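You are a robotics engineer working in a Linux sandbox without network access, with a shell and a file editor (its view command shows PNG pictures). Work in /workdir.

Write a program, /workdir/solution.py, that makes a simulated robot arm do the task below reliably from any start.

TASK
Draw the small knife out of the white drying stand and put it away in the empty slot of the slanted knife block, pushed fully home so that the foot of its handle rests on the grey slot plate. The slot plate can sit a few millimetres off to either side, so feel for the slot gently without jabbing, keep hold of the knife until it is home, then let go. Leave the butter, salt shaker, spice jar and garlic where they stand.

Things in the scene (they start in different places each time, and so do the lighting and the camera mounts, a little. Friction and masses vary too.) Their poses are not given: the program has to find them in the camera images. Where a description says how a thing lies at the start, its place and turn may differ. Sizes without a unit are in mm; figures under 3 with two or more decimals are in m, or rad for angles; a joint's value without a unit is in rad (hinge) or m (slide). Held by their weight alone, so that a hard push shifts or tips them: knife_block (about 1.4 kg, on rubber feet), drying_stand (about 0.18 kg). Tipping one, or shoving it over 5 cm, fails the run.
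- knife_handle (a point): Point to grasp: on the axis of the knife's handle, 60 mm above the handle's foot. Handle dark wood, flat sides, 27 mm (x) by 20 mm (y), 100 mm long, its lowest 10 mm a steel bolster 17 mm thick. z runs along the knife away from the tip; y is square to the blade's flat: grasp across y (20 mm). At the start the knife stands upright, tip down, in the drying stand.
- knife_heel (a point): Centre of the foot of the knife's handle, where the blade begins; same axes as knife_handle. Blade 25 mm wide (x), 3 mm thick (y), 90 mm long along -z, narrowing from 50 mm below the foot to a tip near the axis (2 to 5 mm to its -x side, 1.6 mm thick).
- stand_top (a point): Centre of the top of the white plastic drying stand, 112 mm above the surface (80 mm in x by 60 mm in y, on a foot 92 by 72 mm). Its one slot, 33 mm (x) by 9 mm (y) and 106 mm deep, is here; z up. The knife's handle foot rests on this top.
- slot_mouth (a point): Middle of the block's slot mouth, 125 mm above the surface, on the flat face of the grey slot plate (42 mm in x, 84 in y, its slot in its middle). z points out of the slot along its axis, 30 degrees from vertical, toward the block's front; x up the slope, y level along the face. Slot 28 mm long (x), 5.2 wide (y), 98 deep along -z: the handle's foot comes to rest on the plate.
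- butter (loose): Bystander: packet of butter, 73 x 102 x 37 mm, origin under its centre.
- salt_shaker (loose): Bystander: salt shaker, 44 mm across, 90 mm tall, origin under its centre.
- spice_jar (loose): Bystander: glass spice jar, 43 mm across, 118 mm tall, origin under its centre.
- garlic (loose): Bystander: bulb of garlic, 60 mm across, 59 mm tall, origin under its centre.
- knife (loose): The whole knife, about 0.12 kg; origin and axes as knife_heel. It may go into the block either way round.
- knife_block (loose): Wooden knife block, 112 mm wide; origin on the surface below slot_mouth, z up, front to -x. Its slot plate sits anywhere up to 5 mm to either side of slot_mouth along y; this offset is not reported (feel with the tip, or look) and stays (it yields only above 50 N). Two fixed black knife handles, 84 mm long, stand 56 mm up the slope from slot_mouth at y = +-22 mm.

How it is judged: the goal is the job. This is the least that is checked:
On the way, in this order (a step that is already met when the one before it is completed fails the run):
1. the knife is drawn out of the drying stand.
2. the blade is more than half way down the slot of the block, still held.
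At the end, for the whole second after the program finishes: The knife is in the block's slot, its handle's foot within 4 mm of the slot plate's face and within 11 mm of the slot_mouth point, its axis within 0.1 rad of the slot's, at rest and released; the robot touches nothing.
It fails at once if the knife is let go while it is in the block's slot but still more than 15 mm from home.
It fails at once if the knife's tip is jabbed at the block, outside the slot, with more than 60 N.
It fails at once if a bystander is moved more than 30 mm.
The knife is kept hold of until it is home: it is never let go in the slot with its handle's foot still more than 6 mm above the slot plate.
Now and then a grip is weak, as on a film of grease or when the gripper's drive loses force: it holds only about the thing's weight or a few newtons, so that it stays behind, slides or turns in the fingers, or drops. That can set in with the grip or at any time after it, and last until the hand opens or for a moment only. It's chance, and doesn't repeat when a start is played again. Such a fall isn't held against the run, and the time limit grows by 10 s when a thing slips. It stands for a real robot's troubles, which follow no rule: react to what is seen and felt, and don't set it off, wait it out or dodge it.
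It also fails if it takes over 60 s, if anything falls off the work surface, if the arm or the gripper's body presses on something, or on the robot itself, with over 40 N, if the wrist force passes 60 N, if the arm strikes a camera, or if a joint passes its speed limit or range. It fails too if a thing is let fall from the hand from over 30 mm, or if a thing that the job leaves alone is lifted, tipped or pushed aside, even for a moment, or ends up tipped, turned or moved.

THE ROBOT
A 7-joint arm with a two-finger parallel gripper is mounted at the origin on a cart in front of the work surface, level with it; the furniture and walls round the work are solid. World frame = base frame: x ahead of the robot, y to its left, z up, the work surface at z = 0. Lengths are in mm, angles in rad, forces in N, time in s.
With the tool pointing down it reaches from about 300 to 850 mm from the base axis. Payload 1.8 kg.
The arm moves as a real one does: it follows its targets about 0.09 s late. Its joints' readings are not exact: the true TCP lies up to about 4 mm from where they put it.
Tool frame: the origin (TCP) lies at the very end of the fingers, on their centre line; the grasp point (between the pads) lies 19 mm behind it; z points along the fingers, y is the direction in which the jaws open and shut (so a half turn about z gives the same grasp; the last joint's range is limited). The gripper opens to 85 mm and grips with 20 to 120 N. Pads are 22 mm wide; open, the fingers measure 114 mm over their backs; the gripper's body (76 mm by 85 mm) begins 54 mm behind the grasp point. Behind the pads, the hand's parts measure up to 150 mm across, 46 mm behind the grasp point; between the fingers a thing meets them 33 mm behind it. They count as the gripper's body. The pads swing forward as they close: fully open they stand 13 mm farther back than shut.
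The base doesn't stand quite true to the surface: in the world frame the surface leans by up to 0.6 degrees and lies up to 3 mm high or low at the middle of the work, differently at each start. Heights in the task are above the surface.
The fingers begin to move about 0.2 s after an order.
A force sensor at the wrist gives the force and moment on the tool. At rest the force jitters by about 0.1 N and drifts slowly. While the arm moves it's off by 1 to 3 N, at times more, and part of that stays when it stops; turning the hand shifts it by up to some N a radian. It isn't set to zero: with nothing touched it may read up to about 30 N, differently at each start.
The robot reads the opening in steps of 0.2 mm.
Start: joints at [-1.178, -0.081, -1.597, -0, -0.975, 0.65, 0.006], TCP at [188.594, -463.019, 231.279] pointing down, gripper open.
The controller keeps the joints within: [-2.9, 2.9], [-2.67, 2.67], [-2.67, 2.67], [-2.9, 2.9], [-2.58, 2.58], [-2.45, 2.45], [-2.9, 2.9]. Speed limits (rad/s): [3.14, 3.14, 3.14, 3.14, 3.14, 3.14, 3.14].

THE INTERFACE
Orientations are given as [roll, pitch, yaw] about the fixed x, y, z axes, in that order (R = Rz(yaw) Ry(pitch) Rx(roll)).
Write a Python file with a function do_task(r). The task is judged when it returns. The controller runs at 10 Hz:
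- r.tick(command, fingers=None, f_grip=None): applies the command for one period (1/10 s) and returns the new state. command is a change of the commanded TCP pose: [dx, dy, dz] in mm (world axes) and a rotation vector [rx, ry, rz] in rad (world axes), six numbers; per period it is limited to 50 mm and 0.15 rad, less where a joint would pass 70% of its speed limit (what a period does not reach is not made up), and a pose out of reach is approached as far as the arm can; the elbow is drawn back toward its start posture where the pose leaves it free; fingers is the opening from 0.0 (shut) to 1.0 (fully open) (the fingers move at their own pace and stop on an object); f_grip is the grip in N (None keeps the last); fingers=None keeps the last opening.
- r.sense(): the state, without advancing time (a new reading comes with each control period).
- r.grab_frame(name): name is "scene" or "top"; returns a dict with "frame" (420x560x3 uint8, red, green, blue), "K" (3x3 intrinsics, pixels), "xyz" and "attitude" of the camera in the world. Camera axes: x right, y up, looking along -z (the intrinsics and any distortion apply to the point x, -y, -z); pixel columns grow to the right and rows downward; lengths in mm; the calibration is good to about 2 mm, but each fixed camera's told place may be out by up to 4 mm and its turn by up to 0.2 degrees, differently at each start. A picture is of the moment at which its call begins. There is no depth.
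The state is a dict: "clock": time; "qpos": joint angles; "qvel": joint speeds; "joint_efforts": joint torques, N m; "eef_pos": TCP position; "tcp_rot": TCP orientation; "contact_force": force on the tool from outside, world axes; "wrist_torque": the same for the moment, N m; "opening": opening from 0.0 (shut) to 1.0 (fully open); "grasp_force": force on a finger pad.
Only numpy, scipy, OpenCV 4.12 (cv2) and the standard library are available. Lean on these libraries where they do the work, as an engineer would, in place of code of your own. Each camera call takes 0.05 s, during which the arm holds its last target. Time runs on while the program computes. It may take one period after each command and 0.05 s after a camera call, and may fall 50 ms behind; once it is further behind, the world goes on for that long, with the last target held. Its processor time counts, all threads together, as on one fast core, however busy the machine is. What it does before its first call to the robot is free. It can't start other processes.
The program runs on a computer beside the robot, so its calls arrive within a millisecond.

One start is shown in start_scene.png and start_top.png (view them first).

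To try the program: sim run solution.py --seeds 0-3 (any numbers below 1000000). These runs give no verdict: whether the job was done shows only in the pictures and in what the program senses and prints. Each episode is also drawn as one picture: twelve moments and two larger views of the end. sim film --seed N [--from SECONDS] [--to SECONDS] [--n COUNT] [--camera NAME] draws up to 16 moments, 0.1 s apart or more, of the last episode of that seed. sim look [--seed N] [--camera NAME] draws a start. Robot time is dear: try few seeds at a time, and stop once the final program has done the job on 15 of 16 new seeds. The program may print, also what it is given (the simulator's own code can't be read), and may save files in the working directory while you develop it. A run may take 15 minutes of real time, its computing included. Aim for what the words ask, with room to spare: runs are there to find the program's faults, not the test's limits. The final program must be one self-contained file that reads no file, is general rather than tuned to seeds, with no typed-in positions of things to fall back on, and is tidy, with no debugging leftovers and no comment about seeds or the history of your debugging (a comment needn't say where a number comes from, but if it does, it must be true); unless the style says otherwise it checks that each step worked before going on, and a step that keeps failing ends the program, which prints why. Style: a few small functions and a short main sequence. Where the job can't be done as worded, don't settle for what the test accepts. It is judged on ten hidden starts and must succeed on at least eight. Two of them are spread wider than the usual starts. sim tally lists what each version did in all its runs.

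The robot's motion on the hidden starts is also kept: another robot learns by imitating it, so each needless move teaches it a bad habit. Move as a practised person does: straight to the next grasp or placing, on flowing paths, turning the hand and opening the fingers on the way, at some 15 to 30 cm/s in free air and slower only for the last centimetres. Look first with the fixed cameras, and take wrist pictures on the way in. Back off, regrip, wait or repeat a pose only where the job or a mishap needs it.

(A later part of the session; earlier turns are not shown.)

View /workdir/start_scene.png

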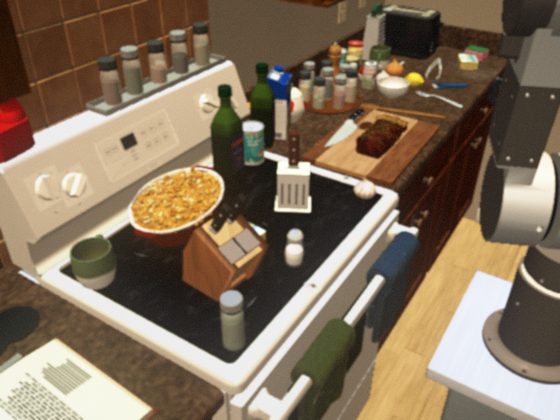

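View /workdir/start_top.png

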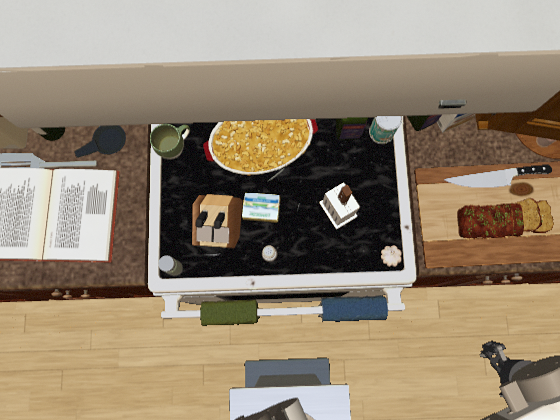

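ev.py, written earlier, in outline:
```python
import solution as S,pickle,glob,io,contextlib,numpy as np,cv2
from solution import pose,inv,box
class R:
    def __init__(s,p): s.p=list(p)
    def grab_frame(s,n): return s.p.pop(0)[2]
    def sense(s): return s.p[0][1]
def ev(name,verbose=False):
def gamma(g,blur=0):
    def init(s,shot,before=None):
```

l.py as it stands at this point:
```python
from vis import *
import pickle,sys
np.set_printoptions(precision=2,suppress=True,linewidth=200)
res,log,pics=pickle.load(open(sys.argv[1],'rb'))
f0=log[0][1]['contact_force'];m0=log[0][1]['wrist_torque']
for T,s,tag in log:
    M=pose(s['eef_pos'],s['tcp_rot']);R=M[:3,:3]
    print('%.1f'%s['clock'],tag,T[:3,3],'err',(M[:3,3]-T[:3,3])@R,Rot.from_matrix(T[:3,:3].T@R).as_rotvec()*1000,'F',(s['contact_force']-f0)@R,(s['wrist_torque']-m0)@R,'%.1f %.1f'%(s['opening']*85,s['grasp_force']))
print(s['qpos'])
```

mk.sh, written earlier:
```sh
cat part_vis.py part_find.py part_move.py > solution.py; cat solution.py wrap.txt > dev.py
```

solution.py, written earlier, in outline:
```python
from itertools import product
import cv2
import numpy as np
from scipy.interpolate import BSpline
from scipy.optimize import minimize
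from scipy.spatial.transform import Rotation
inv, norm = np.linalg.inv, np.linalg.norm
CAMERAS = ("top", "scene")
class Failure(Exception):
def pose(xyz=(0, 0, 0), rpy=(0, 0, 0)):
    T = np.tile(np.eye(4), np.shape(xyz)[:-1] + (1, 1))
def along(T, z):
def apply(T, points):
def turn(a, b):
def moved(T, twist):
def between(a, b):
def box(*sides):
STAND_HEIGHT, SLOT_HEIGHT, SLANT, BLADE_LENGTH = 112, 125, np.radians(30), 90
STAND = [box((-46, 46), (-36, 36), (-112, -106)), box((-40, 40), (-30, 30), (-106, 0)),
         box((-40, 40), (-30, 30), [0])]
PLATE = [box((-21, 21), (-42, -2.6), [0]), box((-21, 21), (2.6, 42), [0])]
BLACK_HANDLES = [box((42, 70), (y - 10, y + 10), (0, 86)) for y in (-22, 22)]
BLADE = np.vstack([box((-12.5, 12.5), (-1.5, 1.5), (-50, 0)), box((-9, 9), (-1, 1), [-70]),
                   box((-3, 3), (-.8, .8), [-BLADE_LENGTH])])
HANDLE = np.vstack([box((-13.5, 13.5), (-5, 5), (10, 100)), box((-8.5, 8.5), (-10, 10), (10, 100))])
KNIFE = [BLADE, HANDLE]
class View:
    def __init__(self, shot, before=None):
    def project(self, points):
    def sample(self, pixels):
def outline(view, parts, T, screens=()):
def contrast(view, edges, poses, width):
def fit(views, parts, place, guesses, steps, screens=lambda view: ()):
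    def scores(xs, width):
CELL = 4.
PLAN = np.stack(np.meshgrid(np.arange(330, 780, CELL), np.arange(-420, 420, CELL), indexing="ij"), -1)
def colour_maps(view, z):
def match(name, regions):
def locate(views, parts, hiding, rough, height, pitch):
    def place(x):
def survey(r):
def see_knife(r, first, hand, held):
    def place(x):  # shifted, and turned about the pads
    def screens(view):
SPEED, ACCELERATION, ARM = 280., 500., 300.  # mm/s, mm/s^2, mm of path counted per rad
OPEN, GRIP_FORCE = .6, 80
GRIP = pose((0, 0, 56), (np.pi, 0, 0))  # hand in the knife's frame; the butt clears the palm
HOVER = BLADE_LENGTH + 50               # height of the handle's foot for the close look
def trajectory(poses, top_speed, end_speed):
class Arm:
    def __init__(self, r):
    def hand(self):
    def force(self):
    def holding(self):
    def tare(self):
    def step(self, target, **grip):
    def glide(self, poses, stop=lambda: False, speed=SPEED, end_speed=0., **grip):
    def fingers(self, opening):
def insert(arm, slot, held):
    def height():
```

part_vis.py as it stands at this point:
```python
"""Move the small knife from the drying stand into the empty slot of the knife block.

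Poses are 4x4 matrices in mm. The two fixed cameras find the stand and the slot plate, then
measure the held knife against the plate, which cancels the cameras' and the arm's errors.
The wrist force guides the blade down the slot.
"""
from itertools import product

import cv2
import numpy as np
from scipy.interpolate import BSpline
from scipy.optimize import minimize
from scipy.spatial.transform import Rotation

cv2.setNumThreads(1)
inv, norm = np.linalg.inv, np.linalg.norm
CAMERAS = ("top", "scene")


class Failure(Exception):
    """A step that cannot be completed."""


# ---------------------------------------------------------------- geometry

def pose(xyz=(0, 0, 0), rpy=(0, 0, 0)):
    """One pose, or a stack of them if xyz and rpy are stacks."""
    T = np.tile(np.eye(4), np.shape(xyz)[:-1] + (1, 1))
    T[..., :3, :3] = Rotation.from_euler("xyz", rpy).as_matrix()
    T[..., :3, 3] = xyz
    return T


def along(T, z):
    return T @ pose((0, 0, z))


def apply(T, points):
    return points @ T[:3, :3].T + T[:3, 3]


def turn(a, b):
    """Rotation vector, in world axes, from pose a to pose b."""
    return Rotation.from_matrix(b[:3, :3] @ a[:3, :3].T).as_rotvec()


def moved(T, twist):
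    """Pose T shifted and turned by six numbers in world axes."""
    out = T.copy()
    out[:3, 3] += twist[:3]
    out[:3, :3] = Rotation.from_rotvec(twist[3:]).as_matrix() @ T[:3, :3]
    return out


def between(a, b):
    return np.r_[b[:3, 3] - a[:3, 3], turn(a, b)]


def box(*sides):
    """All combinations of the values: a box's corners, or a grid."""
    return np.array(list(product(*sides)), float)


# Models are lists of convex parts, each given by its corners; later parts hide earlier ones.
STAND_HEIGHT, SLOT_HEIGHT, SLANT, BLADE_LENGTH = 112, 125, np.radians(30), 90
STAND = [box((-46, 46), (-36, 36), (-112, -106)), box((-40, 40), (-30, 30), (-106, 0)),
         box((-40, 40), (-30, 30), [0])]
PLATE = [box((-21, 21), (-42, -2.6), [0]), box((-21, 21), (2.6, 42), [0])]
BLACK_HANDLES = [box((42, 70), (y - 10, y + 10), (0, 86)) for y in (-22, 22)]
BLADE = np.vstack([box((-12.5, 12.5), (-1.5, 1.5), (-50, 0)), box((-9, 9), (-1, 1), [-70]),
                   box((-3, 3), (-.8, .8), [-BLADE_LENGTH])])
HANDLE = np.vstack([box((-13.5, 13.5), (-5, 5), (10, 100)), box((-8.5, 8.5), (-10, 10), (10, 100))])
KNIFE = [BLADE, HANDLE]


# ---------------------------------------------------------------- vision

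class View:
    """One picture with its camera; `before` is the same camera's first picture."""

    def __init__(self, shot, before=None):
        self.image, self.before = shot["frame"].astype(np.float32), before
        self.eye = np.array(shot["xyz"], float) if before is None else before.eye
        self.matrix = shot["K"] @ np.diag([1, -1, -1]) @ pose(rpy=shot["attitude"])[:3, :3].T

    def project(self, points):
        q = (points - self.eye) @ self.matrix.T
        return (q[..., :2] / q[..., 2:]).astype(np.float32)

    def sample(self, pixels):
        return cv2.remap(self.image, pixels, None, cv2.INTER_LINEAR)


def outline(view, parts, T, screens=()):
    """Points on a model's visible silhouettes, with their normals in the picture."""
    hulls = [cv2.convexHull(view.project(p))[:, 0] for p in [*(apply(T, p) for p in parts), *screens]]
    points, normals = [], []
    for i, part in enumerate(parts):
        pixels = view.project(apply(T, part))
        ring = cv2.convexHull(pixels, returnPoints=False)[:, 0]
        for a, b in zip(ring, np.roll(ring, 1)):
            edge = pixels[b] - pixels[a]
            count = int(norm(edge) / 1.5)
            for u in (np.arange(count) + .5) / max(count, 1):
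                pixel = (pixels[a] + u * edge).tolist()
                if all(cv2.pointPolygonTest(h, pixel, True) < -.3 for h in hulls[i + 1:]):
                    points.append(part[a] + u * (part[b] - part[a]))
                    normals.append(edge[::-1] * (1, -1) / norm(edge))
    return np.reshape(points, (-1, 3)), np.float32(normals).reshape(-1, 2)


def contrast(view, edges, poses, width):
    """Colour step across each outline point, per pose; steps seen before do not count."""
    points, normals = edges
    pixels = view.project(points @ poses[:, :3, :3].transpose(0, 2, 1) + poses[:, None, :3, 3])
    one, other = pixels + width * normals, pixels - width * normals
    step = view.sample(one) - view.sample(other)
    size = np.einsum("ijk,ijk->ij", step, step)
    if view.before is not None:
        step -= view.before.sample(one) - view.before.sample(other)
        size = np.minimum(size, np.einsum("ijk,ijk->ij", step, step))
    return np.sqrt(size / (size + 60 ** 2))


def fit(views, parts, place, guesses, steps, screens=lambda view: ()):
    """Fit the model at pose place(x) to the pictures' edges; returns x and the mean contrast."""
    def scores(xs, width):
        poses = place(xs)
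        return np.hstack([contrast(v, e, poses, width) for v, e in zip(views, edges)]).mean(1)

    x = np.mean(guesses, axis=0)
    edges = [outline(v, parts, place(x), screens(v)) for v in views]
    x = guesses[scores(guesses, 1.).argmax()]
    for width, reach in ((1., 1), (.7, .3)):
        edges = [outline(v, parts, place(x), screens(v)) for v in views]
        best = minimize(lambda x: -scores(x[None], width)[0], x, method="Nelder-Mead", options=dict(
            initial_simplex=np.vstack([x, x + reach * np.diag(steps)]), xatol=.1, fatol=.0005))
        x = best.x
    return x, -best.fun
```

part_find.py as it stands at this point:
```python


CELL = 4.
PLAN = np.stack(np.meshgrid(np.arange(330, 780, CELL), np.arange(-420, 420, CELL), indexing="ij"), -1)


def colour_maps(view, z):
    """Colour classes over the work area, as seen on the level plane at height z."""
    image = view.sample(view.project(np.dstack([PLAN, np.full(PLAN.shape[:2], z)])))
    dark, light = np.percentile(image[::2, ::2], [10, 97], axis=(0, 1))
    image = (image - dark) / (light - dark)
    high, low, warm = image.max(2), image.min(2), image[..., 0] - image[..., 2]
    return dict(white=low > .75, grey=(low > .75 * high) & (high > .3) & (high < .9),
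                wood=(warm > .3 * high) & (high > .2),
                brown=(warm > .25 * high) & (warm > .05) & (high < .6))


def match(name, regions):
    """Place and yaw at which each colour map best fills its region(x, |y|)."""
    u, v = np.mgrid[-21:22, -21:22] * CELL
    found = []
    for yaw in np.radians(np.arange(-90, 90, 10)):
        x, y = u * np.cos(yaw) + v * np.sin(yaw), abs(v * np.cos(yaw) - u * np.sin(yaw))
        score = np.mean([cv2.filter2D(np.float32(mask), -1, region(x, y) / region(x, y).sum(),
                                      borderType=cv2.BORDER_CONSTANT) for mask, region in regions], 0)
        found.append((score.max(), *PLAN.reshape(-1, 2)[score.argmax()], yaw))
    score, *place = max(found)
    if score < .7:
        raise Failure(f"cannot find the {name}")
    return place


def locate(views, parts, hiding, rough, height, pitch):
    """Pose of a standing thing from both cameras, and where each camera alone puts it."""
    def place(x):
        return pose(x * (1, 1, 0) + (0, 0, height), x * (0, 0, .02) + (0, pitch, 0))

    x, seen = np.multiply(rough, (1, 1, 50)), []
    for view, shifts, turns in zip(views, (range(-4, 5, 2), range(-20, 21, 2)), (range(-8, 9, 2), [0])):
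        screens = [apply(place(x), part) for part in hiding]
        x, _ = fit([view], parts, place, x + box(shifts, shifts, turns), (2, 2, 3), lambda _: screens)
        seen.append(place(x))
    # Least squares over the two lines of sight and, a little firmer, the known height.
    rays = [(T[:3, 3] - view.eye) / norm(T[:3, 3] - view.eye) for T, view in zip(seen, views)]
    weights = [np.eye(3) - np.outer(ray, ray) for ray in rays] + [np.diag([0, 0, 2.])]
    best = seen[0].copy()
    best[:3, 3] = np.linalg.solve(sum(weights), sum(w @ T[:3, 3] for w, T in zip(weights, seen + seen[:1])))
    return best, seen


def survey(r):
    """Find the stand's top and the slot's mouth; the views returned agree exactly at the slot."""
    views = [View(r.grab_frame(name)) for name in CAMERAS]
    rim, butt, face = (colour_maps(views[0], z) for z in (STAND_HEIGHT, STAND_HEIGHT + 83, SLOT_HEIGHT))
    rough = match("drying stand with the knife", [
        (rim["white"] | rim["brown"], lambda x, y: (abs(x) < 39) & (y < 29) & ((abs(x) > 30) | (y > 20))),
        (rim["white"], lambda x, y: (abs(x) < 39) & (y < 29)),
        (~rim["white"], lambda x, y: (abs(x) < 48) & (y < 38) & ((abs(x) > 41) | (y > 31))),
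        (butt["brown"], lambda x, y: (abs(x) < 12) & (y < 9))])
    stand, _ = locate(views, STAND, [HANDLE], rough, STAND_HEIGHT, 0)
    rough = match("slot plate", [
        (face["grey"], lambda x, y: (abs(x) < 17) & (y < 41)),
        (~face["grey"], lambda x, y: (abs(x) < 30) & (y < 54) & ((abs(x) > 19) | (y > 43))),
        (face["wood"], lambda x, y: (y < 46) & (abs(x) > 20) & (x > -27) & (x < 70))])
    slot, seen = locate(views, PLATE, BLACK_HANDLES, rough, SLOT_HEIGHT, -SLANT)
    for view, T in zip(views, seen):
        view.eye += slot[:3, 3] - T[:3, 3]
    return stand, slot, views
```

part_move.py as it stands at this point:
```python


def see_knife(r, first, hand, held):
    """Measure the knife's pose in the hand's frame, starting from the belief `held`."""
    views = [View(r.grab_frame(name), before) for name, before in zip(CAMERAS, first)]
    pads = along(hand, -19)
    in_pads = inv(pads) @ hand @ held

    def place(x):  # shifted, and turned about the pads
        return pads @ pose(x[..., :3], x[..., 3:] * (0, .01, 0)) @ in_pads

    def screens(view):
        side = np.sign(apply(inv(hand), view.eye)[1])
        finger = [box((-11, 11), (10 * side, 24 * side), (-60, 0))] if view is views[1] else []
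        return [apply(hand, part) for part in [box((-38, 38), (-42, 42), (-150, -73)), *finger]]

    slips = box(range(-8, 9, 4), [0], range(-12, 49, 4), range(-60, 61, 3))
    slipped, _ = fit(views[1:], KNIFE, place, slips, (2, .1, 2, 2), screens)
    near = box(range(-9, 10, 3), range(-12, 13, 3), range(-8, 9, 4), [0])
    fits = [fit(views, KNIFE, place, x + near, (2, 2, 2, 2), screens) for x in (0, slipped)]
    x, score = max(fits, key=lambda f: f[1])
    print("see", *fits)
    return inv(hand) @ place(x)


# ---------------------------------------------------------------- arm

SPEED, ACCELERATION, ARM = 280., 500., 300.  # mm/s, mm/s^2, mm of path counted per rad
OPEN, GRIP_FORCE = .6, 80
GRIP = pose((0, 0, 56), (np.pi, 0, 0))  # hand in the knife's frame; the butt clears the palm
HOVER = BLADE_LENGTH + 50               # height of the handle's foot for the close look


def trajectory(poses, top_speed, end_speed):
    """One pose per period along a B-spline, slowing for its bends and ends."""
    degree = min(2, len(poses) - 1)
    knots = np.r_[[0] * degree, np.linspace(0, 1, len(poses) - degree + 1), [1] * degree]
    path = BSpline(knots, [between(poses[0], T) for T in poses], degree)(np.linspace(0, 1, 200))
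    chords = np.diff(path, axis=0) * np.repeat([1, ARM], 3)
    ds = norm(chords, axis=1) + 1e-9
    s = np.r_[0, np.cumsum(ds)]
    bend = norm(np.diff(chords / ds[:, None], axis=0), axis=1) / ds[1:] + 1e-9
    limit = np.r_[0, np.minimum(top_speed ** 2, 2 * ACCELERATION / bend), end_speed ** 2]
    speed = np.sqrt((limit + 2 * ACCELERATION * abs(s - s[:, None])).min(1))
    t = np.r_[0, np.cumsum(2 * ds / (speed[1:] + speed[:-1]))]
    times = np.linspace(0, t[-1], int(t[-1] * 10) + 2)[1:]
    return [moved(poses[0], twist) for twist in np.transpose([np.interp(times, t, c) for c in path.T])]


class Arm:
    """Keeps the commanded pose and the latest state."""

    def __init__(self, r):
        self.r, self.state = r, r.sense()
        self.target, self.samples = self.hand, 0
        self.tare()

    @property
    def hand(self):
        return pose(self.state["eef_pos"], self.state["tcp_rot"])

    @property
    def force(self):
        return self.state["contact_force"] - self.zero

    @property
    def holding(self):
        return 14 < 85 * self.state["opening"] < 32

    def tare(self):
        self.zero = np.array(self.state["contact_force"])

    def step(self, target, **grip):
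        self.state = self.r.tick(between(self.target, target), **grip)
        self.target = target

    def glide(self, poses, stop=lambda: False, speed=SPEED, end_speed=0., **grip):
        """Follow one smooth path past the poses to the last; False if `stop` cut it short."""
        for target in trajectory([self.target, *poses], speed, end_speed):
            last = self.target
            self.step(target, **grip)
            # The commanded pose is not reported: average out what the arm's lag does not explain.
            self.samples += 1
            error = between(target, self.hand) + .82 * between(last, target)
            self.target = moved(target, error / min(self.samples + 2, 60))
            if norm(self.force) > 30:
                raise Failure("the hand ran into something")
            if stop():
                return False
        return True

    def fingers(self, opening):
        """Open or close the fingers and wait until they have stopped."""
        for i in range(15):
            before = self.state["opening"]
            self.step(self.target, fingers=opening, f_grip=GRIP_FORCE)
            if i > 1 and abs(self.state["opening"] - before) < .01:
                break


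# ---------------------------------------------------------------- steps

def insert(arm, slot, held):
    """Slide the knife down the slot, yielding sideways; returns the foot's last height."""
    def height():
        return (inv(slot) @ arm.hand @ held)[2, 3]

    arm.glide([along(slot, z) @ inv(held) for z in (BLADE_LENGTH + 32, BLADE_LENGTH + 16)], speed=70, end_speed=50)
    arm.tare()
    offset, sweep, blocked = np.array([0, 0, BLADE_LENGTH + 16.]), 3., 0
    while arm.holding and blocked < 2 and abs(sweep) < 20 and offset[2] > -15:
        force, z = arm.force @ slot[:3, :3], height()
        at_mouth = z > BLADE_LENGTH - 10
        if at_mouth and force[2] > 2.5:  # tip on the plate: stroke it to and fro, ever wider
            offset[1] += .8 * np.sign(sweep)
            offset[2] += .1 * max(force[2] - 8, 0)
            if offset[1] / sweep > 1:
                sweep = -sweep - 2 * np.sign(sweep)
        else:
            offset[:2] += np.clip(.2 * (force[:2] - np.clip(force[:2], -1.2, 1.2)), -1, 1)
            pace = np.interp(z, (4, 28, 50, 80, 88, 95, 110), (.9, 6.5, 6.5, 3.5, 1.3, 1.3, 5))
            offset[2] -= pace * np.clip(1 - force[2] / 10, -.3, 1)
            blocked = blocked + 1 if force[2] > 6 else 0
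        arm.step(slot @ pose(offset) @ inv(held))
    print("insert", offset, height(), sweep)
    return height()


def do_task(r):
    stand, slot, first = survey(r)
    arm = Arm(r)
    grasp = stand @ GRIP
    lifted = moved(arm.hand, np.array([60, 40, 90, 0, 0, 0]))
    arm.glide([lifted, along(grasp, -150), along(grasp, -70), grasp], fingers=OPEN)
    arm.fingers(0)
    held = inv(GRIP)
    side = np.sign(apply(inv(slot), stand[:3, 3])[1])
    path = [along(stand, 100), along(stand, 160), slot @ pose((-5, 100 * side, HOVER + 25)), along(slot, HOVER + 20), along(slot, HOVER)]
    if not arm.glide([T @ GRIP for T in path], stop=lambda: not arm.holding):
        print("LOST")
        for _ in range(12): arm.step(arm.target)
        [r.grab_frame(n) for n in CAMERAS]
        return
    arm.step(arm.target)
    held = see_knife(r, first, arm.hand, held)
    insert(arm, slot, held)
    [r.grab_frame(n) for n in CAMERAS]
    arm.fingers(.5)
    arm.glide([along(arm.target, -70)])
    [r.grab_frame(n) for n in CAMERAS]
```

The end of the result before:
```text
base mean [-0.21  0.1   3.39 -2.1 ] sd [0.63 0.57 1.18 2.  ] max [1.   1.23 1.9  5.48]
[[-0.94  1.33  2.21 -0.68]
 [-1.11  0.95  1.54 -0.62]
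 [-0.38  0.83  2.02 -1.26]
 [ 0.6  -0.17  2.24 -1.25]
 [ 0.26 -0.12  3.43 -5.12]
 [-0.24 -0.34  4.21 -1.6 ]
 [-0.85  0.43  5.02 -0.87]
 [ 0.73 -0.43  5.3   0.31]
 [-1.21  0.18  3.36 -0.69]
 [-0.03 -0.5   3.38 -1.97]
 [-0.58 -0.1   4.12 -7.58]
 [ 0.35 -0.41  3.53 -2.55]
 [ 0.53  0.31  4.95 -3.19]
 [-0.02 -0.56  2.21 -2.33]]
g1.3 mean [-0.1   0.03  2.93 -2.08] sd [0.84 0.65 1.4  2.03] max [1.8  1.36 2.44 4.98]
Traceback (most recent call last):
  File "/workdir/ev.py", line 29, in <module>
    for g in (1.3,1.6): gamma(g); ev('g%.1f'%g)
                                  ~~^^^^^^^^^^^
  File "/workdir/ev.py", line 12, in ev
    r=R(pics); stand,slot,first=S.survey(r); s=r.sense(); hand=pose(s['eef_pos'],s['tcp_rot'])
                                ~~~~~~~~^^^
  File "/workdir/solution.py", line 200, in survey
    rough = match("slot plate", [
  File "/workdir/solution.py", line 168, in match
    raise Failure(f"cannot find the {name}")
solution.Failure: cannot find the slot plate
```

```bash
cd /workdir; sed -i 's/for g in (1.3,1.6).*//' ev.py; python3 ev.py | tail -n +16; python3 - <<'E'
from ev import *
for _,log,pics in D:
    i=max(k for k,l in enumerate(log) if l[1]['clock']<=pics[2][1]['clock'])
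    R_=pose(log[i][1]['eef_pos'],log[i][1]['tcp_rot'])[:3,:3]
    print(log[i][1]['clock'],pics[2][1]['clock'],pics[3][1]['clock'],(pics[2][1]['eef_pos']-log[i][1]['eef_pos'])@R_,(pics[3][1]['eef_pos']-log[i][1]['eef_pos'])@R_,(log[i][1]['eef_pos']-log[i-1][1]['eef_pos'])@R_)
E
```

```text
blur mean [-0.06  0.17  3.45 -2.17] sd [0.66 0.72 1.33 1.79] max [1.45 1.42 2.91 4.35]
{'z0': 8} mean [-0.24  0.13  4.4  -1.97] sd [0.79 0.58 1.16 1.73] max [1.9  1.09 2.58 5.06]
{'z0': 12} mean [-0.2   0.11  2.44 -2.22] sd [0.65 0.6  1.48 1.95] max [1.1  1.12 2.66 4.99]
{'mid': 7.5} mean [-0.15  0.05  2.91 -2.23] sd [0.71 0.56 1.33 2.04] max [1.56 1.31 2.21 5.39]
{'mid': 10.5} mean [-0.12 -0.01  3.62 -2.03] sd [0.56 0.64 1.2  1.9 ] max [0.91 1.29 1.88 5.08]
{'c': 3} mean [-0.17  0.08  3.47 -2.18] sd [0.69 0.71 1.59 1.85] max [1.51 1.49 2.71 5.84]
{'c': 7} mean [-0.3   0.09  2.96 -1.84] sd [0.62 0.67 1.05 1.87] max [1.24 1.23 2.15 4.75]
{'tip': 87} mean [ 0.06 -0.01  2.69 -2.35] sd [0.83 0.61 1.32 2.05] max [1.51 1.31 3.12 4.86]
{'w': 11.5} mean [ 0.02  0.01  2.81 -2.46] sd [0.6  0.6  1.04 1.91] max [1.52 1.31 2.03 4.42]
{'hw': 12.5} mean [-0.31  0.06  2.98 -1.61] sd [0.72 0.61 1.15 1.96] max [1.37 1.2  2.09 5.04]
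6.5333 6.5833 6.6333 [-0.16 -0.09  0.64] [-0.6  -0.18  1.27] [ 0.79 -0.66  1.98]
6.7417 6.7917 6.8417 [0.94 0.08 0.28] [1.5  0.03 0.47] [-2.35  0.4   3.76]
7.9417 7.9917 8.0417 [ 0.44 -0.06  0.66] [ 1.2  -0.27  0.78] [-3.09 -1.32  5.54]
7.6417 7.6917 7.7417 [-2.19 -0.67  2.34] [-2.06 -0.8   3.01] [-1.37 -0.82  9.25]
7.225 7.275 7.325 [-0.1   0.2   0.59] [0.01 0.29 0.96] [ 2.01 -1.35  1.81]
8.025 8.075 8.125 [-0.12 -0.03  0.78] [-0.41 -0.27  1.46] [1.48 0.38 2.69]
7.425 7.475 7.525 [ 0.18 -0.22  0.75] [ 0.91 -0.38  0.86] [-2.55 -0.86  5.46]
8.225 8.275 8.325 [-0.55 -0.25  1.03] [-0.8  -0.43  1.69] [1.05 0.7  2.95]
8.8333 8.8833 8.9333 [0.19 0.12 0.79] [ 0.92 -0.05  0.93] [-2.42 -1.07  5.66]
8.125 8.175 8.225 [ 0.28 -0.11  0.73] [ 1.17 -0.08  0.81] [-2.99  0.68  5.73]
7.1333 7.1833 7.2333 [-0.03  0.17  0.59] [0.02 0.27 0.97] [ 1.98 -1.2   1.73]
7.5083 7.5583 7.6083 [-0.02  0.03  0.61] [-0.08  0.14  1.07] [ 1.8  -1.26  1.82]
8.2167 8.2667 8.3167 [-0.25 -0.17  1.12] [ 0.25 -0.36  1.51] [-2.52 -1.36  5.96]
7.625 7.675 7.725 [ 0.18 -0.02  0.76] [0.94 0.15 0.9 ] [-2.23  0.92  5.45]
```

```bash
cd /workdir; python3 l.py runs/11_* | grep -E "fingers|insert" | cut -c1-8,35-200; python3 - <<'E'
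from ev import *
from solution import *
np.set_printoptions(precision=2,suppress=True,linewidth=200)
model(c=6,z0=11)
H=S.KNIFE[1]
for _,log,pics in D:
    r=R(pics); stand,slot,first=S.survey(r); r.p=r.p[2:]
    o=[]
    for k in range(2):
        s=r.sense(); hand=pose(s['eef_pos'],s['tcp_rot'])
        views=[View(r.grab_frame(n),b) for n,b in zip(CAMERAS,first)]
        def screens(view):
            side = np.sign(apply(inv(hand), view.eye)[1])
            finger = [box((-11, 11), (10 * side, 24 * side), (-60, 0))] if view is views[1] else []
            return [apply(hand, part) for part in [box((-38, 38), (-42, 42), (-150, -73)), *finger]]
        pl=lambda x:slot@pose(x,0*x)
        g=box([-2,0,2],[0],range(-10,50,2))
        e=[outline(v,[H],slot,screens(v)) for v in views]
        sc=np.hstack([contrast(v,ee,pl(g),1.) for v,ee in zip(views,e)]).mean(1)
        o+=[g[sc.argmax()],round(float(sc.max()),2),round(float(sc[g[:,2]>8].max()),2)]
    print(*o)
E
```

```text
3.6 fing82] err [ 1.54  0.96 -0.43] [-0.1   2.29  0.51] F [ 0.6   0.31 -0.58] [-0.05  0.06  0.23] 50.9 0.0
3.7 fing82] err [ 2.09  0.88 -0.86] [0.14 3.83 0.5 ] F [ 0.71  0.29 -0.64] [-0.07  0.05  0.24] 50.9 0.0
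3.8 fing82] err [ 1.78  0.87 -0.49] [0.06 3.02 0.24] F [0.12 0.36 0.14] [-0.05  0.05  0.23] 37.8 0.0
3.9 fing82] err [ 2.07  0.88 -0.8 ] [0.14 3.79 0.33] F [ 0.25  0.33 -0.57] [-0.15  0.08  0.22] 22.9 0.3
4.0 fing82] err [ 2.48  0.82 -0.95] [0.24 4.89 0.24] F [ 0.53  0.73 -2.05] [-0.04  0.04  0.22] 19.0 78.5
4.1 fing82] err [ 2.44  0.81 -0.94] [0.24 4.86 0.2 ] F [ 0.37  0.82 -2.31] [-0.14  0.14  0.21] 19.0 78.4
7.4 inse4.43] err [ 1.15 -0.28 -1.3 ] [ 1.53 -1.51  1.02] F [0.22 0.86 0.22] [-0.38 -0.41  0.51] 19.0 79.5
7.5 inse1.7 ] err [ 1.8  -0.13 -2.62] [ 0.78 -6.88  3.  ] F [0.46 0.28 0.2 ] [-0.34 -0.37  0.51] 19.0 79.5
7.6 inse8.41] err [-0.24  1.76 -0.28] [ -5.81 -12.43   1.9 ] F [0.11 0.52 0.31] [-0.4  -0.44  0.53] 19.0 79.6
7.7 inse4.85] err [-1.24  2.    0.06] [ -6.58 -12.93   0.58] F [-0.39  0.69  0.71] [-0.4  -0.44  0.52] 19.0 79.7
7.8 inse0.95] err [-0.45  1.05 -1.26] [-3.48 -9.76  0.33] F [0.16 0.23 0.42] [-0.4  -0.44  0.53] 19.0 79.7
7.9 inse6.65] err [-0.31  0.67 -2.18] [-2.16 -7.75 -0.08] F [0.08 0.57 0.29] [-0.41 -0.47  0.52] 19.0 79.7
8.0 inse1.87] err [-0.24  0.38 -2.89] [-1.14 -5.13 -0.74] F [-0.11  0.86  1.16] [-0.44 -0.46  0.52] 19.0 79.8
8.1 inse7.02] err [ 0.03 -1.1  -4.46] [ 3.15 -0.31 -2.09] F [-0.7   0.37  0.9 ] [-0.42 -0.51  0.53] 19.0 79.8
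8.2 inseerr [ 0.96 -1.82 -4.72] [ 5.26  3.29 -1.9 ] F [-0.41 -0.26  0.9 ] [-0.44 -0.43  0.51] 19.0 79.8
8.3 inseerr [ 0.36 -0.75 -2.9 ] [ 2.03  1.95 -1.8 ] F [-0.35  1.09  1.17] [-0.44 -0.46  0.52] 19.0 79.8
8.4 inseerr [ 0.27 -0.1  -1.05] [ 0.18  1.45 -1.29] F [0.12 0.55 0.77] [-0.43 -0.47  0.53] 19.0 79.8
8.5 inseerr [0.4  0.3  0.12] [-0.72  1.39 -0.67] F [-0.03  0.16  1.2 ] [-0.47 -0.47  0.52] 19.0 79.8
8.6 inseerr [0.66 0.41 0.21] [-0.82  1.65 -0.18] F [-0.35  0.46  0.34] [-0.42 -0.44  0.53] 19.0 79.8
8.7 inseerr [0.79 0.45 0.25] [-0.8   1.81  0.03] F [-0.03  0.11  0.59] [-0.44 -0.47  0.53] 19.0 79.8
8.8 inseerr [0.73 0.58 0.32] [-1.15  1.68  0.03] F [-0.03  0.4   0.63] [-0.44 -0.47  0.53] 19.0 79.8
8.9 inseerr [0.71 0.62 0.38] [-1.26  1.67 -0.24] F [-0.33  0.35  0.59] [-0.42 -0.45  0.52] 19.0 79.8
9.0 inseerr [0.75 0.58 0.35] [-1.17  1.78 -0.48] F [0.2  0.2  0.51] [-0.4  -0.47  0.54] 19.0 79.8
9.1 inseerr [0.82 0.53 0.08] [-1.07  1.9  -0.63] F [0.29 0.43 0.49] [-0.38 -0.48  0.53] 19.0 79.8
9.2 inseerr [ 0.89  0.48 -0.21] [-0.95  2.02 -0.76] F [0.21 0.72 0.41] [-0.34 -0.48  0.55] 19.0 79.8
9.3 inseerr [ 0.69  0.4  -0.53] [-0.77  1.49 -0.65] F [0.06 0.26 0.23] [-0.35 -0.46  0.54] 19.0 79.8
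9.4 inseerr [ 0.48  0.35 -0.86] [-0.69  1.02 -0.63] F [-0.66  0.58  0.67] [-0.34 -0.45  0.52] 19.0 79.8
9.5 inseerr [ 0.46  0.33 -1.34] [-0.66  0.87 -0.6 ] F [0.13 0.36 0.75] [-0.33 -0.48  0.54] 19.0 79.8
9.6 inseerr [ 0.38  0.32 -1.53] [-0.65  0.69 -0.63] F [ 0.35 -0.01  0.41] [-0.32 -0.47  0.53] 19.0 79.8
9.7 inseerr [ 0.33  0.31 -1.64] [-0.66  0.56 -0.69] F [0.07 0.41 0.75] [-0.3  -0.45  0.53] 19.0 79.8
9.8 inseerr [ 0.33  0.31 -2.1 ] [-0.66  0.44 -0.7 ] F [-0.1  -0.06  0.77] [-0.32 -0.52  0.53] 19.0 79.8
9.9 inseerr [-0.07  0.33 -2.39] [-0.87 -0.39 -0.9 ] F [-1.05 -0.33 -0.16] [-0.22 -0.8   0.53] 19.0 79.9
10.0 ins err [-0.61  0.34 -2.27] [-1.07 -1.4  -1.23] F [-1.76 -0.39 -0.61] [-0.1  -1.08  0.53] 19.0 80.0
10.1 ins err [-0.87  0.34 -2.32] [-1.08 -1.92 -1.51] F [-1.84 -0.63  0.44] [-0.14 -1.1   0.54] 19.0 79.9
10.2 ins err [-0.81  0.32 -3.24] [-0.94 -2.19 -1.  ] F [-2.11 -0.16  0.26] [-0.26 -1.08  0.52] 19.0 79.9
10.3 ins err [-0.89  0.3  -3.1 ] [-0.72 -2.55 -0.17] F [-0.66  0.46  0.99] [-0.39 -0.85  0.54] 19.0 79.9
10.4 ins err [-0.79  0.28 -3.36] [-0.64 -2.39  0.22] F [-1.83  0.22  0.03] [-0.36 -0.93  0.53] 19.0 79.8
10.5 ins err [-0.75  0.3  -2.91] [-0.75 -2.01 -0.08] F [-2.12  0.22 -0.38] [-0.27 -1.06  0.52] 19.0 79.8
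10.6 ins err [-0.68  0.31 -2.05] [-0.85 -1.68 -0.37] F [-2.55 -0.39  0.07] [-0.21 -1.18  0.52] 19.0 79.8
10.7 ins err [-0.53  0.31 -1.32] [-0.89 -1.34 -0.5 ] F [-3.09  0.17 -0.23] [-0.15 -1.29  0.53] 19.0 79.8
10.8 ins err [-0.32  0.31 -0.54] [-0.87 -0.95 -0.55] F [-2.63 -0.52 -0.41] [-0.12 -1.34  0.53] 19.0 79.8
10.9 ins err [-0.2   0.31 -0.01] [-0.81 -0.52 -0.58] F [-3.28 -0.3  -0.54] [-0.11 -1.39  0.53] 19.0 79.8
11.0 ins err [0.07 0.31 0.31] [-0.75 -0.17 -0.51] F [-3.24 -0.62 -0.45] [-0.12 -1.4   0.52] 19.0 79.8
11.1 ins err [0.27 0.31 0.52] [-0.66  0.27 -0.52] F [-3.07 -0.45 -0.55] [-0.14 -1.37  0.51] 19.0 79.8
11.2 ins err [0.58 0.28 0.41] [-0.75  0.62 -0.37] F [-3.42  0.28 -2.28] [-0.26 -1.5   0.53] 19.0 80.5
11.3 ins err [ 1.07  0.24 -0.1 ] [-1.07  0.68  0.13] F [ -3.99   0.68 -10.75] [-0.36 -1.67  0.51] 19.0 81.3
11.4 ins err [1.67 0.24 0.11] [-1.16  0.92  0.67] F [ -4.1    0.67 -14.29] [-0.38 -1.75  0.51] 19.0 81.8
11.5 ins err [2.32 0.25 0.46] [-1.14  1.26  1.37] F [ -3.94   0.34 -17.79] [-0.35 -1.78  0.5 ] 19.0 82.2
11.7 fin] err [2.33 0.25 0.48] [-1.12  1.51  2.08] F [ -4.02  -0.01 -20.34] [-0.31 -1.81  0.47] 19.0 82.5
11.8 fin] err [2.33 0.25 0.48] [-1.11  1.52  2.1 ] F [ -3.93   0.01 -20.23] [-0.31 -1.81  0.49] 19.0 82.5
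11.9 fin] err [2.22 1.1  2.12] [-1.4   3.68  0.23] F [-0.34  0.61 -0.56] [-0.48 -0.38  0.53] 32.3 0.0
12.0 fin] err [2.56 1.16 2.09] [-1.34  4.32  0.24] F [ 1.15  1.72 -0.43] [-0.51 -0.29  0.54] 42.5 0.0
12.1 fin] err [2.23 1.11 2.28] [-1.22  4.05 -0.1 ] F [ 0.93  0.97 -0.22] [-0.48 -0.29  0.53] 42.5 0.0
[0. 0. 2.] 0.71 0.63 [-2.  0.  0.] 0.57 0.49
[ 0.  0. -2.] 0.72 0.64 [-2.  0. -2.] 0.66 0.57
[0. 0. 4.] 0.81 0.73 [-2.  0.  2.] 0.77 0.69
[0. 0. 2.] 0.85 0.8 [-2.  0.  2.] 0.75 0.66
[-2.  0.  2.] 0.73 0.64 [-2.  0.  4.] 0.61 0.55
[0. 0. 2.] 0.83 0.77 [-2.  0.  0.] 0.72 0.61
[-2.  0.  4.] 0.76 0.68 [-2.  0.  2.] 0.75 0.7
[0. 0. 0.] 0.75 0.69 [-2.  0.  4.] 0.72 0.64
[0. 0. 4.] 0.83 0.77 [-2.  0.  0.] 0.76 0.66
[0. 0. 2.] 0.86 0.74 [-2.  0.  2.] 0.61 0.52
[0. 0. 4.] 0.83 0.71 [-2.  0.  4.] 0.55 0.5
[0. 0. 4.] 0.8 0.69 [-2.  0.  4.] 0.66 0.57
[0. 0. 6.] 0.81 0.73 [ -2.   0. -10.] 0.7 0.65
[0. 0. 2.] 0.77 0.66 [-2.  0.  2.] 0.49 0.4
```

```bash
cd /workdir; python3 - <<'E'
s=open('part_vis.py').read()
s=s.replace("HANDLE = np.vstack([box((-13.5, 13.5), (-5, 5), (10, 100)), box((-8.5, 8.5), (-10, 10), (10, 100))])","HANDLE = np.vstack([box((-13.5, 13.5), (-4, 4), (11, 100)), box((-7.5, 7.5), (-10, 10), (11, 100))])")
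s=s.replace("KNIFE = [BLADE, HANDLE]\n","""KNIFE = [BLADE, HANDLE]
PALM = box((-38, 38), (-42, 42), (-150, -73))
OPEN_HAND = np.vstack([box((-14, 14), (-42, -25, 25, 42), (-40, -20, 0)),
                       box((-22, 0, 22), (-72, -45, 45, 72), (-75, -55)),
                       box((-42, 0, 42), (-45, 0, 45), (-135, -105, -75))])
""")
s=s.replace("def apply(T, points):","def raised(T, z):\n    return pose((0, 0, z)) @ T\n\n\ndef apply(T, points):")
open('part_vis.py','w').write(s)
s=open('part_find.py').read()
s=s.replace('''def colour_maps(view, z):
    """Colour classes over the work area, as seen on the level plane at height z."""
    image = view.sample(view.project(np.dstack([PLAN, np.full(PLAN.shape[:2], z)])))
''','''def plan_view(view, z):
    """The work area as seen on the level plane at height z."""
    return view.sample(view.project(np.dstack([PLAN, np.full(PLAN.shape[:2], z)])))


def colour_maps(view, z):
    image = plan_view(view, z)
''').replace("(high > .3) & (high < .9)","(high > .22) & (high < .9)")
s=s.replace("def match(name, regions):","def match(name, regions, degrees=range(-90, 90, 10)):").replace("np.radians(np.arange(-90, 90, 10))","np.radians(degrees)").replace("-21:22, -21:22","-24:25, -24:25")
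s+='''

def look(arm, first):
    """New pictures and the hand's pose, as if all taken at one instant."""
    views, hands = [], []
    for name, before in zip(CAMERAS, first):
        hands.append(arm.refresh())
        views.append(View(arm.r.grab_frame(name), before))
    views[0].eye = views[0].eye + hands[1][:3, 3] - hands[0][:3, 3]
    hand = hands[1]

    def screens(view):  # the finger nearer the scene camera hides part of the handle
        side = np.sign(apply(inv(hand), view.eye)[1])
        finger = [box((-11, 11), (10 * side, 24 * side), (-60, 0))] if view is views[1] else []
        return [apply(hand, part) for part in [PALM, *finger]]

    return views, hand, screens


def see_held(arm, first, held):
    """Measure the knife's pose in the hand's frame, starting from the belief `held`."""
    views, hand, screens = look(arm, first)

    def place(x):  # shifted, and turned about the pads
        return hand @ PADS @ pose(x[..., :3], x[..., 3:] * (0, .01, 0)) @ inv(PADS) @ held

    near = box(range(-9, 10, 3), range(-12, 13, 3), range(-8, 9, 4), [0])
    far = box(range(-8, 9, 4), [0], range(-12, 49, 4), range(-60, 61, 3))
    rough, _ = fit(views[1:], KNIFE, place, far, (2, 0, 2, 2), screens)
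    steady = fit(views, KNIFE, place, near, (2, 2, 2, 0), screens)
    slipped = fit(views, KNIFE, place, rough + near, (2, 2, 2, 2), screens)
    x, score = slipped if slipped[1] > steady[1] + .03 else steady
    print("see", steady, slipped)
    if score < .3:
        raise Failure("cannot see the knife in the hand")
    return inv(hand) @ place(x)


def see_in_slot(arm, first, slot):
    """Height of the handle's foot over the plate; None if no handle stands in the slot."""
    views, _, screens = look(arm, first)
    x, score = fit(views, [HANDLE], lambda x: slot @ pose(x, 0 * x),
                   box((-2, 0, 2), [0], range(-2, 50, 2)), (1, 1, 1), screens)
    print("in slot", x, score)
    return x[2] if score > .45 else None


def see_fallen(arm, first):
    """Pose of the knife lying on the surface, its y axis down."""
    views, _, _ = look(arm, first)
    new = norm(plan_view(views[0], 10) - plan_view(first[0], 10), axis=2) > 30
    brown = colour_maps(views[0], 10)["brown"]
    x, y, yaw = match("fallen knife", [
        (new & brown, lambda x, y: (x > 14) & (x < 95) & (y < 10)),
        (new & ~brown, lambda x, y: (x > -65) & (x < 6) & (y < 9)),
        (~new, lambda x, y: (abs(x) < 90) & (y > 19) & (y < 28))], range(0, 360, 6))

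    def place(p):
        return pose(p[..., :3], p[..., [3, 4, 3]] * (0, .01, .01)) @ pose(rpy=(-np.pi / 2, 0, -np.pi / 2))

    shifts = range(-6, 7, 3)
    guesses = (x, y, 10, 100 * yaw, 0) + box(shifts, shifts, range(-6, 40, 4), shifts, (-20, -10, 0, 10, 20))
    p, score = fit(views, KNIFE, place, guesses, (2, 2, 2, 2, 3))
    print("fallen", p, score)
    if score < .3:
        raise Failure("cannot make out how the fallen knife lies")
    return place(p)


def has_room(first, hand):
    """True if one camera or the other saw bare, dark hob past every low point of the hand."""
    points = apply(hand, OPEN_HAND)
    points = points[points[:, 2] < SLOT_HEIGHT][None]
    bare = [view.sample(view.project(points)).max(2) < np.percentile(plan_view(view, 0), 10) + 50
            for view in first]
    return np.any(bare, axis=0).all()
'''
open('part_find.py','w').write(s)
s=open('part_vis.py').read()
s=s.replace("PALM = box","PADS = pose((0, 0, -19))\nPALM = box")
open('part_vis.py','w').write(s)
E
cat > part_move.py <<'E'


# ---------------------------------------------------------------- arm

SPEED, ACCELERATION, LEVER = 280., 500., 300.  # mm/s, mm/s^2, mm of path counted per rad
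STROKE, OPEN, FIRM, LIGHT = 85., 51., 80, 20   # finger openings in mm, grips in N


def trajectory(poses, top_speed, end_speed):
    """One pose per period along a B-spline, slowing for its bends and ends."""
    degree = min(2, len(poses) - 1)
    knots = np.r_[[0] * degree, np.linspace(0, 1, len(poses) - degree + 1), [1] * degree]
    path = BSpline(knots, [between(poses[0], T) for T in poses], degree)(np.linspace(0, 1, 200))
    chords = np.diff(path, axis=0) * np.repeat([1, LEVER], 3)
    ds = norm(chords, axis=1) + 1e-9
    s = np.r_[0, np.cumsum(ds)]
    bend = norm(np.diff(chords / ds[:, None], axis=0), axis=1) / ds[1:] + 1e-9
    limit = np.r_[0, np.minimum(top_speed ** 2, 2 * ACCELERATION / bend), end_speed ** 2]
    speed = np.sqrt((limit + 2 * ACCELERATION * abs(s - s[:, None])).min(1))
    t = np.r_[0, np.cumsum(2 * ds / (speed[1:] + speed[:-1]))]
    times = np.linspace(0, t[-1], int(t[-1] * 10) + 2)[1:]
    return [moved(poses[0], twist) for twist in np.transpose([np.interp(times, t, c) for c in path.T])]


class Arm:
    """Keeps the commanded pose and the latest readings."""

    def __init__(self, r):
        self.r, self.samples, self.zero = r, 0, 0.
        self.target = self.refresh()
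        self.tare()

    def refresh(self):
        state = self.r.sense()
        self.hand = pose(state["eef_pos"], state["tcp_rot"])
        self.force = state["contact_force"] - self.zero
        self.opening = STROKE * state["opening"]
        self.holding = 12 < self.opening < 32
        self.weak = state["grasp_force"] < FIRM / 2
        return self.hand

    def tare(self):
        self.zero, self.force = self.zero + self.force, np.zeros(3)

    def step(self, target, opening=None, grip=None):
        fingers = None if opening is None else opening / STROKE
        self.r.tick(between(self.target, target), fingers=fingers, f_grip=grip)
        self.target = target
        self.refresh()

    def glide(self, poses, stop=lambda: False, speed=SPEED, end_speed=0., **fingers):
        """Follow one smooth path past the poses to the last; False if `stop` cut it short."""
        for target in trajectory([self.target, *poses], speed, end_speed):
            last = self.target
            self.step(target, **fingers)
            # The commanded pose is not reported: average out what the arm's lag does not explain.
            self.samples += 1
            error = between(target, self.hand) + .82 * between(last, target)
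            self.target = moved(target, error / min(self.samples + 2, 60))
            if stop():
                return False
            if norm(self.force) > 30 or norm(error[:3]) > 30:
                raise Failure("the arm is held up on its way")
        return True

    def lower(self, goal, speed):
        """Move to the goal, or until something is touched."""
        self.tare()
        self.glide([goal], lambda: self.force[2] > 5, speed)

    def fingers(self, opening):
        """Open or close the fingers and wait until they have stopped."""
        for i in range(15):
            before = self.opening
            self.step(self.target, opening, FIRM)
            if i > 1 and (abs(self.opening - before) < 1 or not (opening or self.weak)):
                break


# ---------------------------------------------------------------- steps

GRIP = pose((0, 0, 56), (np.pi, 0, 0))  # the hand in the knife's frame; the butt clears the palm
HOVER = BLADE_LENGTH + 50               # height of the handle's foot for the close look
CRUISE = 320                            # hand height that clears everything on the hob


def reach(arm, approach):
    """Go over everything, opening the fingers, then in along the approach poses."""
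    over = moved(arm.target, .12 * between(arm.target, approach[0]))
    arm.glide([raised(over, max(CRUISE - over[2, 3], 0)), *approach], opening=OPEN)


def carry(arm, lift, slot, held, stop):
    """Lift, then come in from the side, in front of the black handles, to hover over the slot."""
    side = np.clip(apply(inv(slot), arm.hand[:3, 3])[1], -100, 100)
    knife_path = [slot @ pose((-5, side, HOVER + 25)), along(slot, HOVER + 20), along(slot, HOVER)]
    return arm.glide(lift + [T @ inv(held) for T in knife_path], stop)


def fetch_from_stand(arm, stand, slot):
    """Draw the knife and carry it to the slot, gripping afresh if it slips in the stand."""
    def slipped():
        return not arm.holding or (arm.weak and arm.hand[2, 3] < grasp[2, 3] + 70)

    grasp = stand @ GRIP
    reach(arm, [raised(grasp, 150), raised(grasp, 70), grasp])
    for _ in range(4):
        arm.fingers(0)
        if not arm.holding or carry(arm, [raised(grasp, 100), raised(grasp, 160)], slot, inv(GRIP), slipped):
            return inv(GRIP)
        if norm(between(grasp, arm.hand)[:2]) > 15:
            return inv(GRIP)
        print("the knife slipped in the stand: gripping it again")
        if arm.holding:
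            arm.lower(grasp, 60)
        arm.fingers(OPEN)
        arm.glide([grasp])
    raise Failure("the knife keeps slipping in the stand")


def fetch_fallen(arm, first, slot):
    """Pick the knife off the surface across its narrow sides and carry it to the slot."""
    aside = along(slot, HOVER + 60) @ GRIP
    reach(arm, [aside])
    knife = see_fallen(arm, first)
    grasps = [knife @ pose((0, 0, 80), (-np.pi / 2 + lean, 0, 0)) @ pose(rpy=(0, 0, half))
              for lean in (.6, .35) for half in (np.pi / 2, -np.pi / 2)]
    grasps = [T for T in grasps if T[0, 0] >= 0 and has_room(first, T)]
    if not grasps:
        raise Failure("there is no room for the hand where the knife has fallen")
    reach(arm, [raised(grasps[0], z) for z in (CRUISE, 120, 12)])
    arm.lower(raised(grasps[0], -12), 12)
    arm.glide([raised(arm.hand, 4)])
    arm.fingers(0)
    held = inv(grasps[0]) @ knife
    lift = [raised(arm.target, z) for z in (CRUISE - 80, CRUISE + 60)]
    carry(arm, lift, slot, held, lambda: not arm.holding)
    return held


def push(arm, slot, held, stroke=0., until=-15.):
    """Slide the knife down the slot, yielding sideways, until it stops; returns the foot's height.

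    A tip that meets the plate is stroked `stroke` mm to either side to find the slot.
    """
    offset, z = (inv(slot) @ arm.target @ held)[:3, 3], (inv(slot) @ arm.hand @ held)[2, 3]
    strokes = list(.8 * np.repeat([1, -1, -1], stroke / .8))
    pressed, was_weak = 0, arm.weak
    while arm.holding and pressed < 2 and offset[2] > until:
        force, at_mouth = arm.force @ slot[:3, :3], z > BLADE_LENGTH - 10
        if at_mouth and arm.weak and not was_weak:
            break
        if at_mouth and force[2] > 2.5:
            if not strokes or norm(force[:2]) > 5:
                break
            offset[1:] += strokes.pop(0), .1 * max(force[2] - 8, 0)
        else:
            offset[:2] += np.clip(.2 * (force[:2] - np.clip(force[:2], -1.2, 1.2)), -1, 1)
            pace = np.interp(z, (6, 30, 50, 80, 89, 96, 110), (1, 6.5, 6.5, 3.5, 1.3, 1.3, 5))
            offset[2] -= pace * np.clip(1 - force[2] / 8, -.1, 1)
            pressed = pressed + 1 if force[2] > 6 else 0
        arm.step(slot @ pose(offset) @ inv(held))
        z = (inv(slot) @ arm.hand @ held)[2, 3]
    print("push", offset, z)
    return z


def enter(arm, slot, held, stroke, until=-15.):
    """Line the tip up with the slot and push the knife in."""
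    arm.tare()
    arm.glide([along(slot, BLADE_LENGTH + z) @ inv(held) for z in (32, 16)],
              lambda: not arm.holding, speed=70, end_speed=50)
    arm.tare()
    return push(arm, slot, held, stroke, until)


def enter_turned(arm, slot, held, angle, stroke):
    """Put a turned knife's tip in as it hangs, then let the slot swing it straight in a light grip."""
    depth = BLADE_LENGTH - 14
    z = enter(arm, slot @ pose(rpy=(0, -angle, 0)), held, stroke, depth)
    if z > depth + 6 or not arm.holding:
        return BLADE_LENGTH
    held = PADS @ pose(rpy=(0, -angle, 0)) @ inv(PADS) @ held
    wall = -10 * np.sign(-angle)
    arm.glide([slot @ pose((wall, 0, depth - 2)) @ inv(held)], speed=60, grip=LIGHT)
    arm.glide([along(slot, depth - 14) @ inv(held)], speed=50)
    z = push(arm, slot, held)
    arm.step(arm.target, grip=FIRM)
    return z


def put_home(arm, first, slot, held):
    """Insert the held knife fully, looking again after each hitch; False if it is lost."""
    across_flats = abs(held[1, 1]) > .5
    for stroke in (0, 3, 5, 7, 7):
        if not arm.holding:
            return False
        held = see_held(arm, first, held)
        angle = turn(inv(GRIP), held)[1]
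        if across_flats and abs(angle) > .2:
            z = enter_turned(arm, slot, held, angle, stroke)
        else:
            z = enter(arm, slot, held, stroke)
        if not arm.holding:
            return False
        if z < BLADE_LENGTH - 10 and is_home(arm, first, slot):
            return True
        print("the knife did not go home: backing off to look again")
        arm.tare()
        arm.glide([moved(arm.target, np.r_[slot[:3, 2] * max(BLADE_LENGTH + 25 - z, 5), 0, 0, 0])], speed=100)
    raise Failure("the knife will not go into the slot")


def is_home(arm, first, slot):
    z = see_in_slot(arm, first, slot)
    return z is not None and z < 8


def seat_again(arm, first, slot):
    """Take hold of a knife that has slipped into the slot and push it home."""
    arm.fingers(OPEN)
    z = see_in_slot(arm, first, slot)
    if z is None:
        return False
    grasp = along(slot, z) @ GRIP
    if norm(turn(arm.hand, grasp)) > .3:
        arm.glide([along(arm.target, -80), along(grasp, -120), along(grasp, -60)])
    arm.glide([grasp], speed=100)
    arm.fingers(0)
    arm.tare()
    push(arm, slot, inv(arm.target) @ along(slot, z))
    return arm.holding and is_home(arm, first, slot)


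def do_task(r):
    try:
        stand, slot, first = survey(r)
        arm = Arm(r)
        held = fetch_from_stand(arm, stand, slot)
        drops = 0
        while not (put_home(arm, first, slot, held) or seat_again(arm, first, slot)):
            drops += 1
            if drops > 2:
                raise Failure("the knife keeps falling out of the hand")
            print("the knife has fallen: picking it up")
            held = fetch_fallen(arm, first, slot)
        arm.fingers(arm.opening + 20)
        arm.glide([along(arm.target, -70)])
        print("the knife is home" if is_home(arm, first, slot) else "the knife is not seen to be home")
    except Failure as why:
        print("stopped:", why)
E
sed -i 's/st=s.r.tick(c,\*\*k); s.log/st=s.r.tick(c,**k); s.log/' wrap.txt; sh mk.sh; cat > ev.py <<'E'
import solution as S,pickle,glob,numpy as np,cv2,time
from solution import pose,inv,box
np.set_printoptions(precision=2,suppress=True,linewidth=200)
class R:
    def __init__(s,p): s.p=list(p)
    def grab_frame(s,n): return s.p.pop(0)[2]
    def sense(s): return s.p[0][1]
if __name__=='__main__':
  for k in range(15):
    _,log,pics=pickle.load(open(glob.glob('runs/%d_*'%k)[0],'rb'))
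    r=R(pics); stand,slot,first=S.survey(r); a=S.Arm(r); t=time.time()
    held=S.see_held(a,first,inv(S.GRIP)); t=time.time()-t
    e=[l for l in log if l[2]=='insert'][-1][1]; print(k,(inv(slot)@pose(e['eef_pos'],e['tcp_rot'])@held)[:3,3],t)
    r.p=pics[2:]; S.see_in_slot(a,first,slot);S.see_in_slot(a,first,slot);S.see_in_slot(a,first,slot)
E
python3 ev.py | sed 's/array//g;s/np.float64//g' | paste - - - - - | sed -E 's/([0-9]\.[0-9]{3})[0-9]+/\1/g'
```

```text
see (([-3.45, -0.15, -3.16,  0.  ]), (0.611)) (([-2.78, -0.15, -2.8 , -0.98]), (0.617))	0 [-0.44  1.15  2.62] 0.069	in slot [-4.3   7.24 55.41] 0.373	in slot [-1.16  0.91  1.63] 0.673	in slot [-4.44 -0.08  0.65] 0.557
see (([-4.22, -6.1 , -1.99,  0.  ]), (0.556)) (([-2.69, -6.1 , -1.65, -2.02]), (0.559))	1 [-1.37  0.93  1.52] 0.077	in slot [-4.59 -0.18 45.19] 0.322	in slot [0.56 2.2  1.05] 0.677	in slot [-3.74  1.41 -1.37] 0.646
see (([-2.23, -1.52, -8.22,  0.  ]), (0.678)) (([-1.89, -1.48, -7.88, -0.42]), (0.679))	2 [-1.69  0.79  4.62] 0.055	in slot [-2.44 -0.3  49.59] 0.339	in slot [-0.68  1.25  4.98] 0.756	in slot [-3.78  0.96  2.81] 0.729
see (([ 0.65, -5.31, -6.69,  0.  ]), (0.565)) (([ 1.6 , -5.14, -6.46, -0.98]), (0.572))	3 [0.01 0.11 3.06] 0.052	in slot [-0.19 -3.66 55.04] 0.349	in slot [0.1  0.94 3.63] 0.806	in slot [-3.6  -0.16  3.65] 0.742
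see (([-1.83, -1.41,  2.82,  0.  ]), (0.487)) (([ 3.65, -1.57,  1.57, -4.98]), (0.530))	4 [0.06 0.02 3.28] 0.060	in slot [-2.12  1.95 47.76] 0.321	in slot [-1.23 -0.71  1.52] 0.762	in slot [-6.04 -0.12 -0.2 ] 0.651
see (([-0.15, -3.52, -3.61,  0.  ]), (0.610)) (([ 0.93, -3.5 , -3.34, -1.69]), (0.617))	5 [ 0.24 -0.    4.72] 0.056	in slot [ 1.    1.28 46.43] 0.324	in slot [-0.23 -1.13  0.97] 0.774	in slot [-3.96  0.46  0.6 ] 0.713
see (([-0.88, -3.32, -5.94,  0.  ]), (0.603)) (([-0.58, -3.16, -5.05, -0.41]), (0.608))	6 [-1.51  0.28  4.5 ] 0.054	in slot [ 2.21 -1.19 49.12] 0.367	in slot [-2.37 -0.74  1.75] 0.721	in slot [-3.7   0.76  4.12] 0.726
see (([ 3.53, -0.55, -2.54,  0.  ]), (0.541)) (([ 3.59, -0.55, -2.59, -0.04]), (0.541))	7 [ 1.02 -0.22  3.95] 0.057	in slot [ 4.44 -0.3  49.22] 0.321	in slot [ 0.84 -0.95  1.35] 0.708	in slot [-4.44  0.46  2.51] 0.735
see (([-2.13, -4.05, -5.2 ,  0.  ]), (0.551)) (([-1.43, -3.96, -5.5 , -0.94]), (0.556))	8 [-1.72 -0.13  2.7 ] 0.059	in slot [ 0.11 -2.14 50.4 ] 0.338	in slot [-0.9   1.09  3.63] 0.773	in slot [-3.63  0.4   1.13] 0.721
see (([-7.2 , -3.85, -1.9 ,  0.  ]), (0.558)) (([-5.6 , -3.37, -0.92, -2.06]), (0.615))	9 [-0.97 -1.23  2.45] 0.066	in slot [-6.95  3.98 53.61] 0.444	in slot [ 0.27 -0.8   2.46] 0.806	in slot [-4.98  0.71  2.08] 0.703
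see (([-8.17,  0.59,  2.01,  0.  ]), (0.501)) (([-7.39,  0.47,  1.99, -1.19]), (0.508))	10 [-0.77  7.14 86.47] 0.054	in slot [-15.21   7.46  48.85] 0.288	in slot [-1.82 -1.93 49.31] 0.357	in slot [ 1.53  0.05 -2.17] 0.206
see (([-10.18,  -2.18,  -1.71,   0.  ]), (0.420)) (([-4.26, -2.46, -2.29, -7.11]), (0.527))	11 [-0.54 -0.31  3.37] 0.056	in slot [ 6.38  3.9  29.86] 0.166	in slot [-0.23 -0.27  3.74] 0.760	in slot [-6.05 -0.54  2.91] 0.654
see (([-1.78, -0.01,  1.14,  0.  ]), (0.548)) (([-0.31, -0.47,  1.58, -2.64]), (0.572))	12 [ 0.87 -0.74  2.74] 0.057	in slot [-4.41  5.74 57.97] 0.342	in slot [0.61 0.13 3.77] 0.751	in slot [-4.03 -0.43  3.02] 0.619
see (([ 2.89, -2.12, -3.61,  0.  ]), (0.623)) (([ 7.35, -1.53, -0.64, -3.79]), (0.623))	13 [-0.39  0.02  2.81] 0.053	in slot [ 4.05 -0.4  50.83] 0.359	in slot [0.3  0.13 5.6 ] 0.762	in slot [-4.48  0.48  3.04] 0.691
see (([-5.14, -6.97, -1.54,  0.  ]), (0.483)) (([-3.42, -6.38, -1.68, -2.62]), (0.504))	14 [-0.24 -0.3   1.47] 0.064	in slot [-6.71 -0.27 50.47] 0.326	in slot [-0.03  0.49  1.7 ] 0.700	in slot [-4.82  1.35  2.47] 0.539
```

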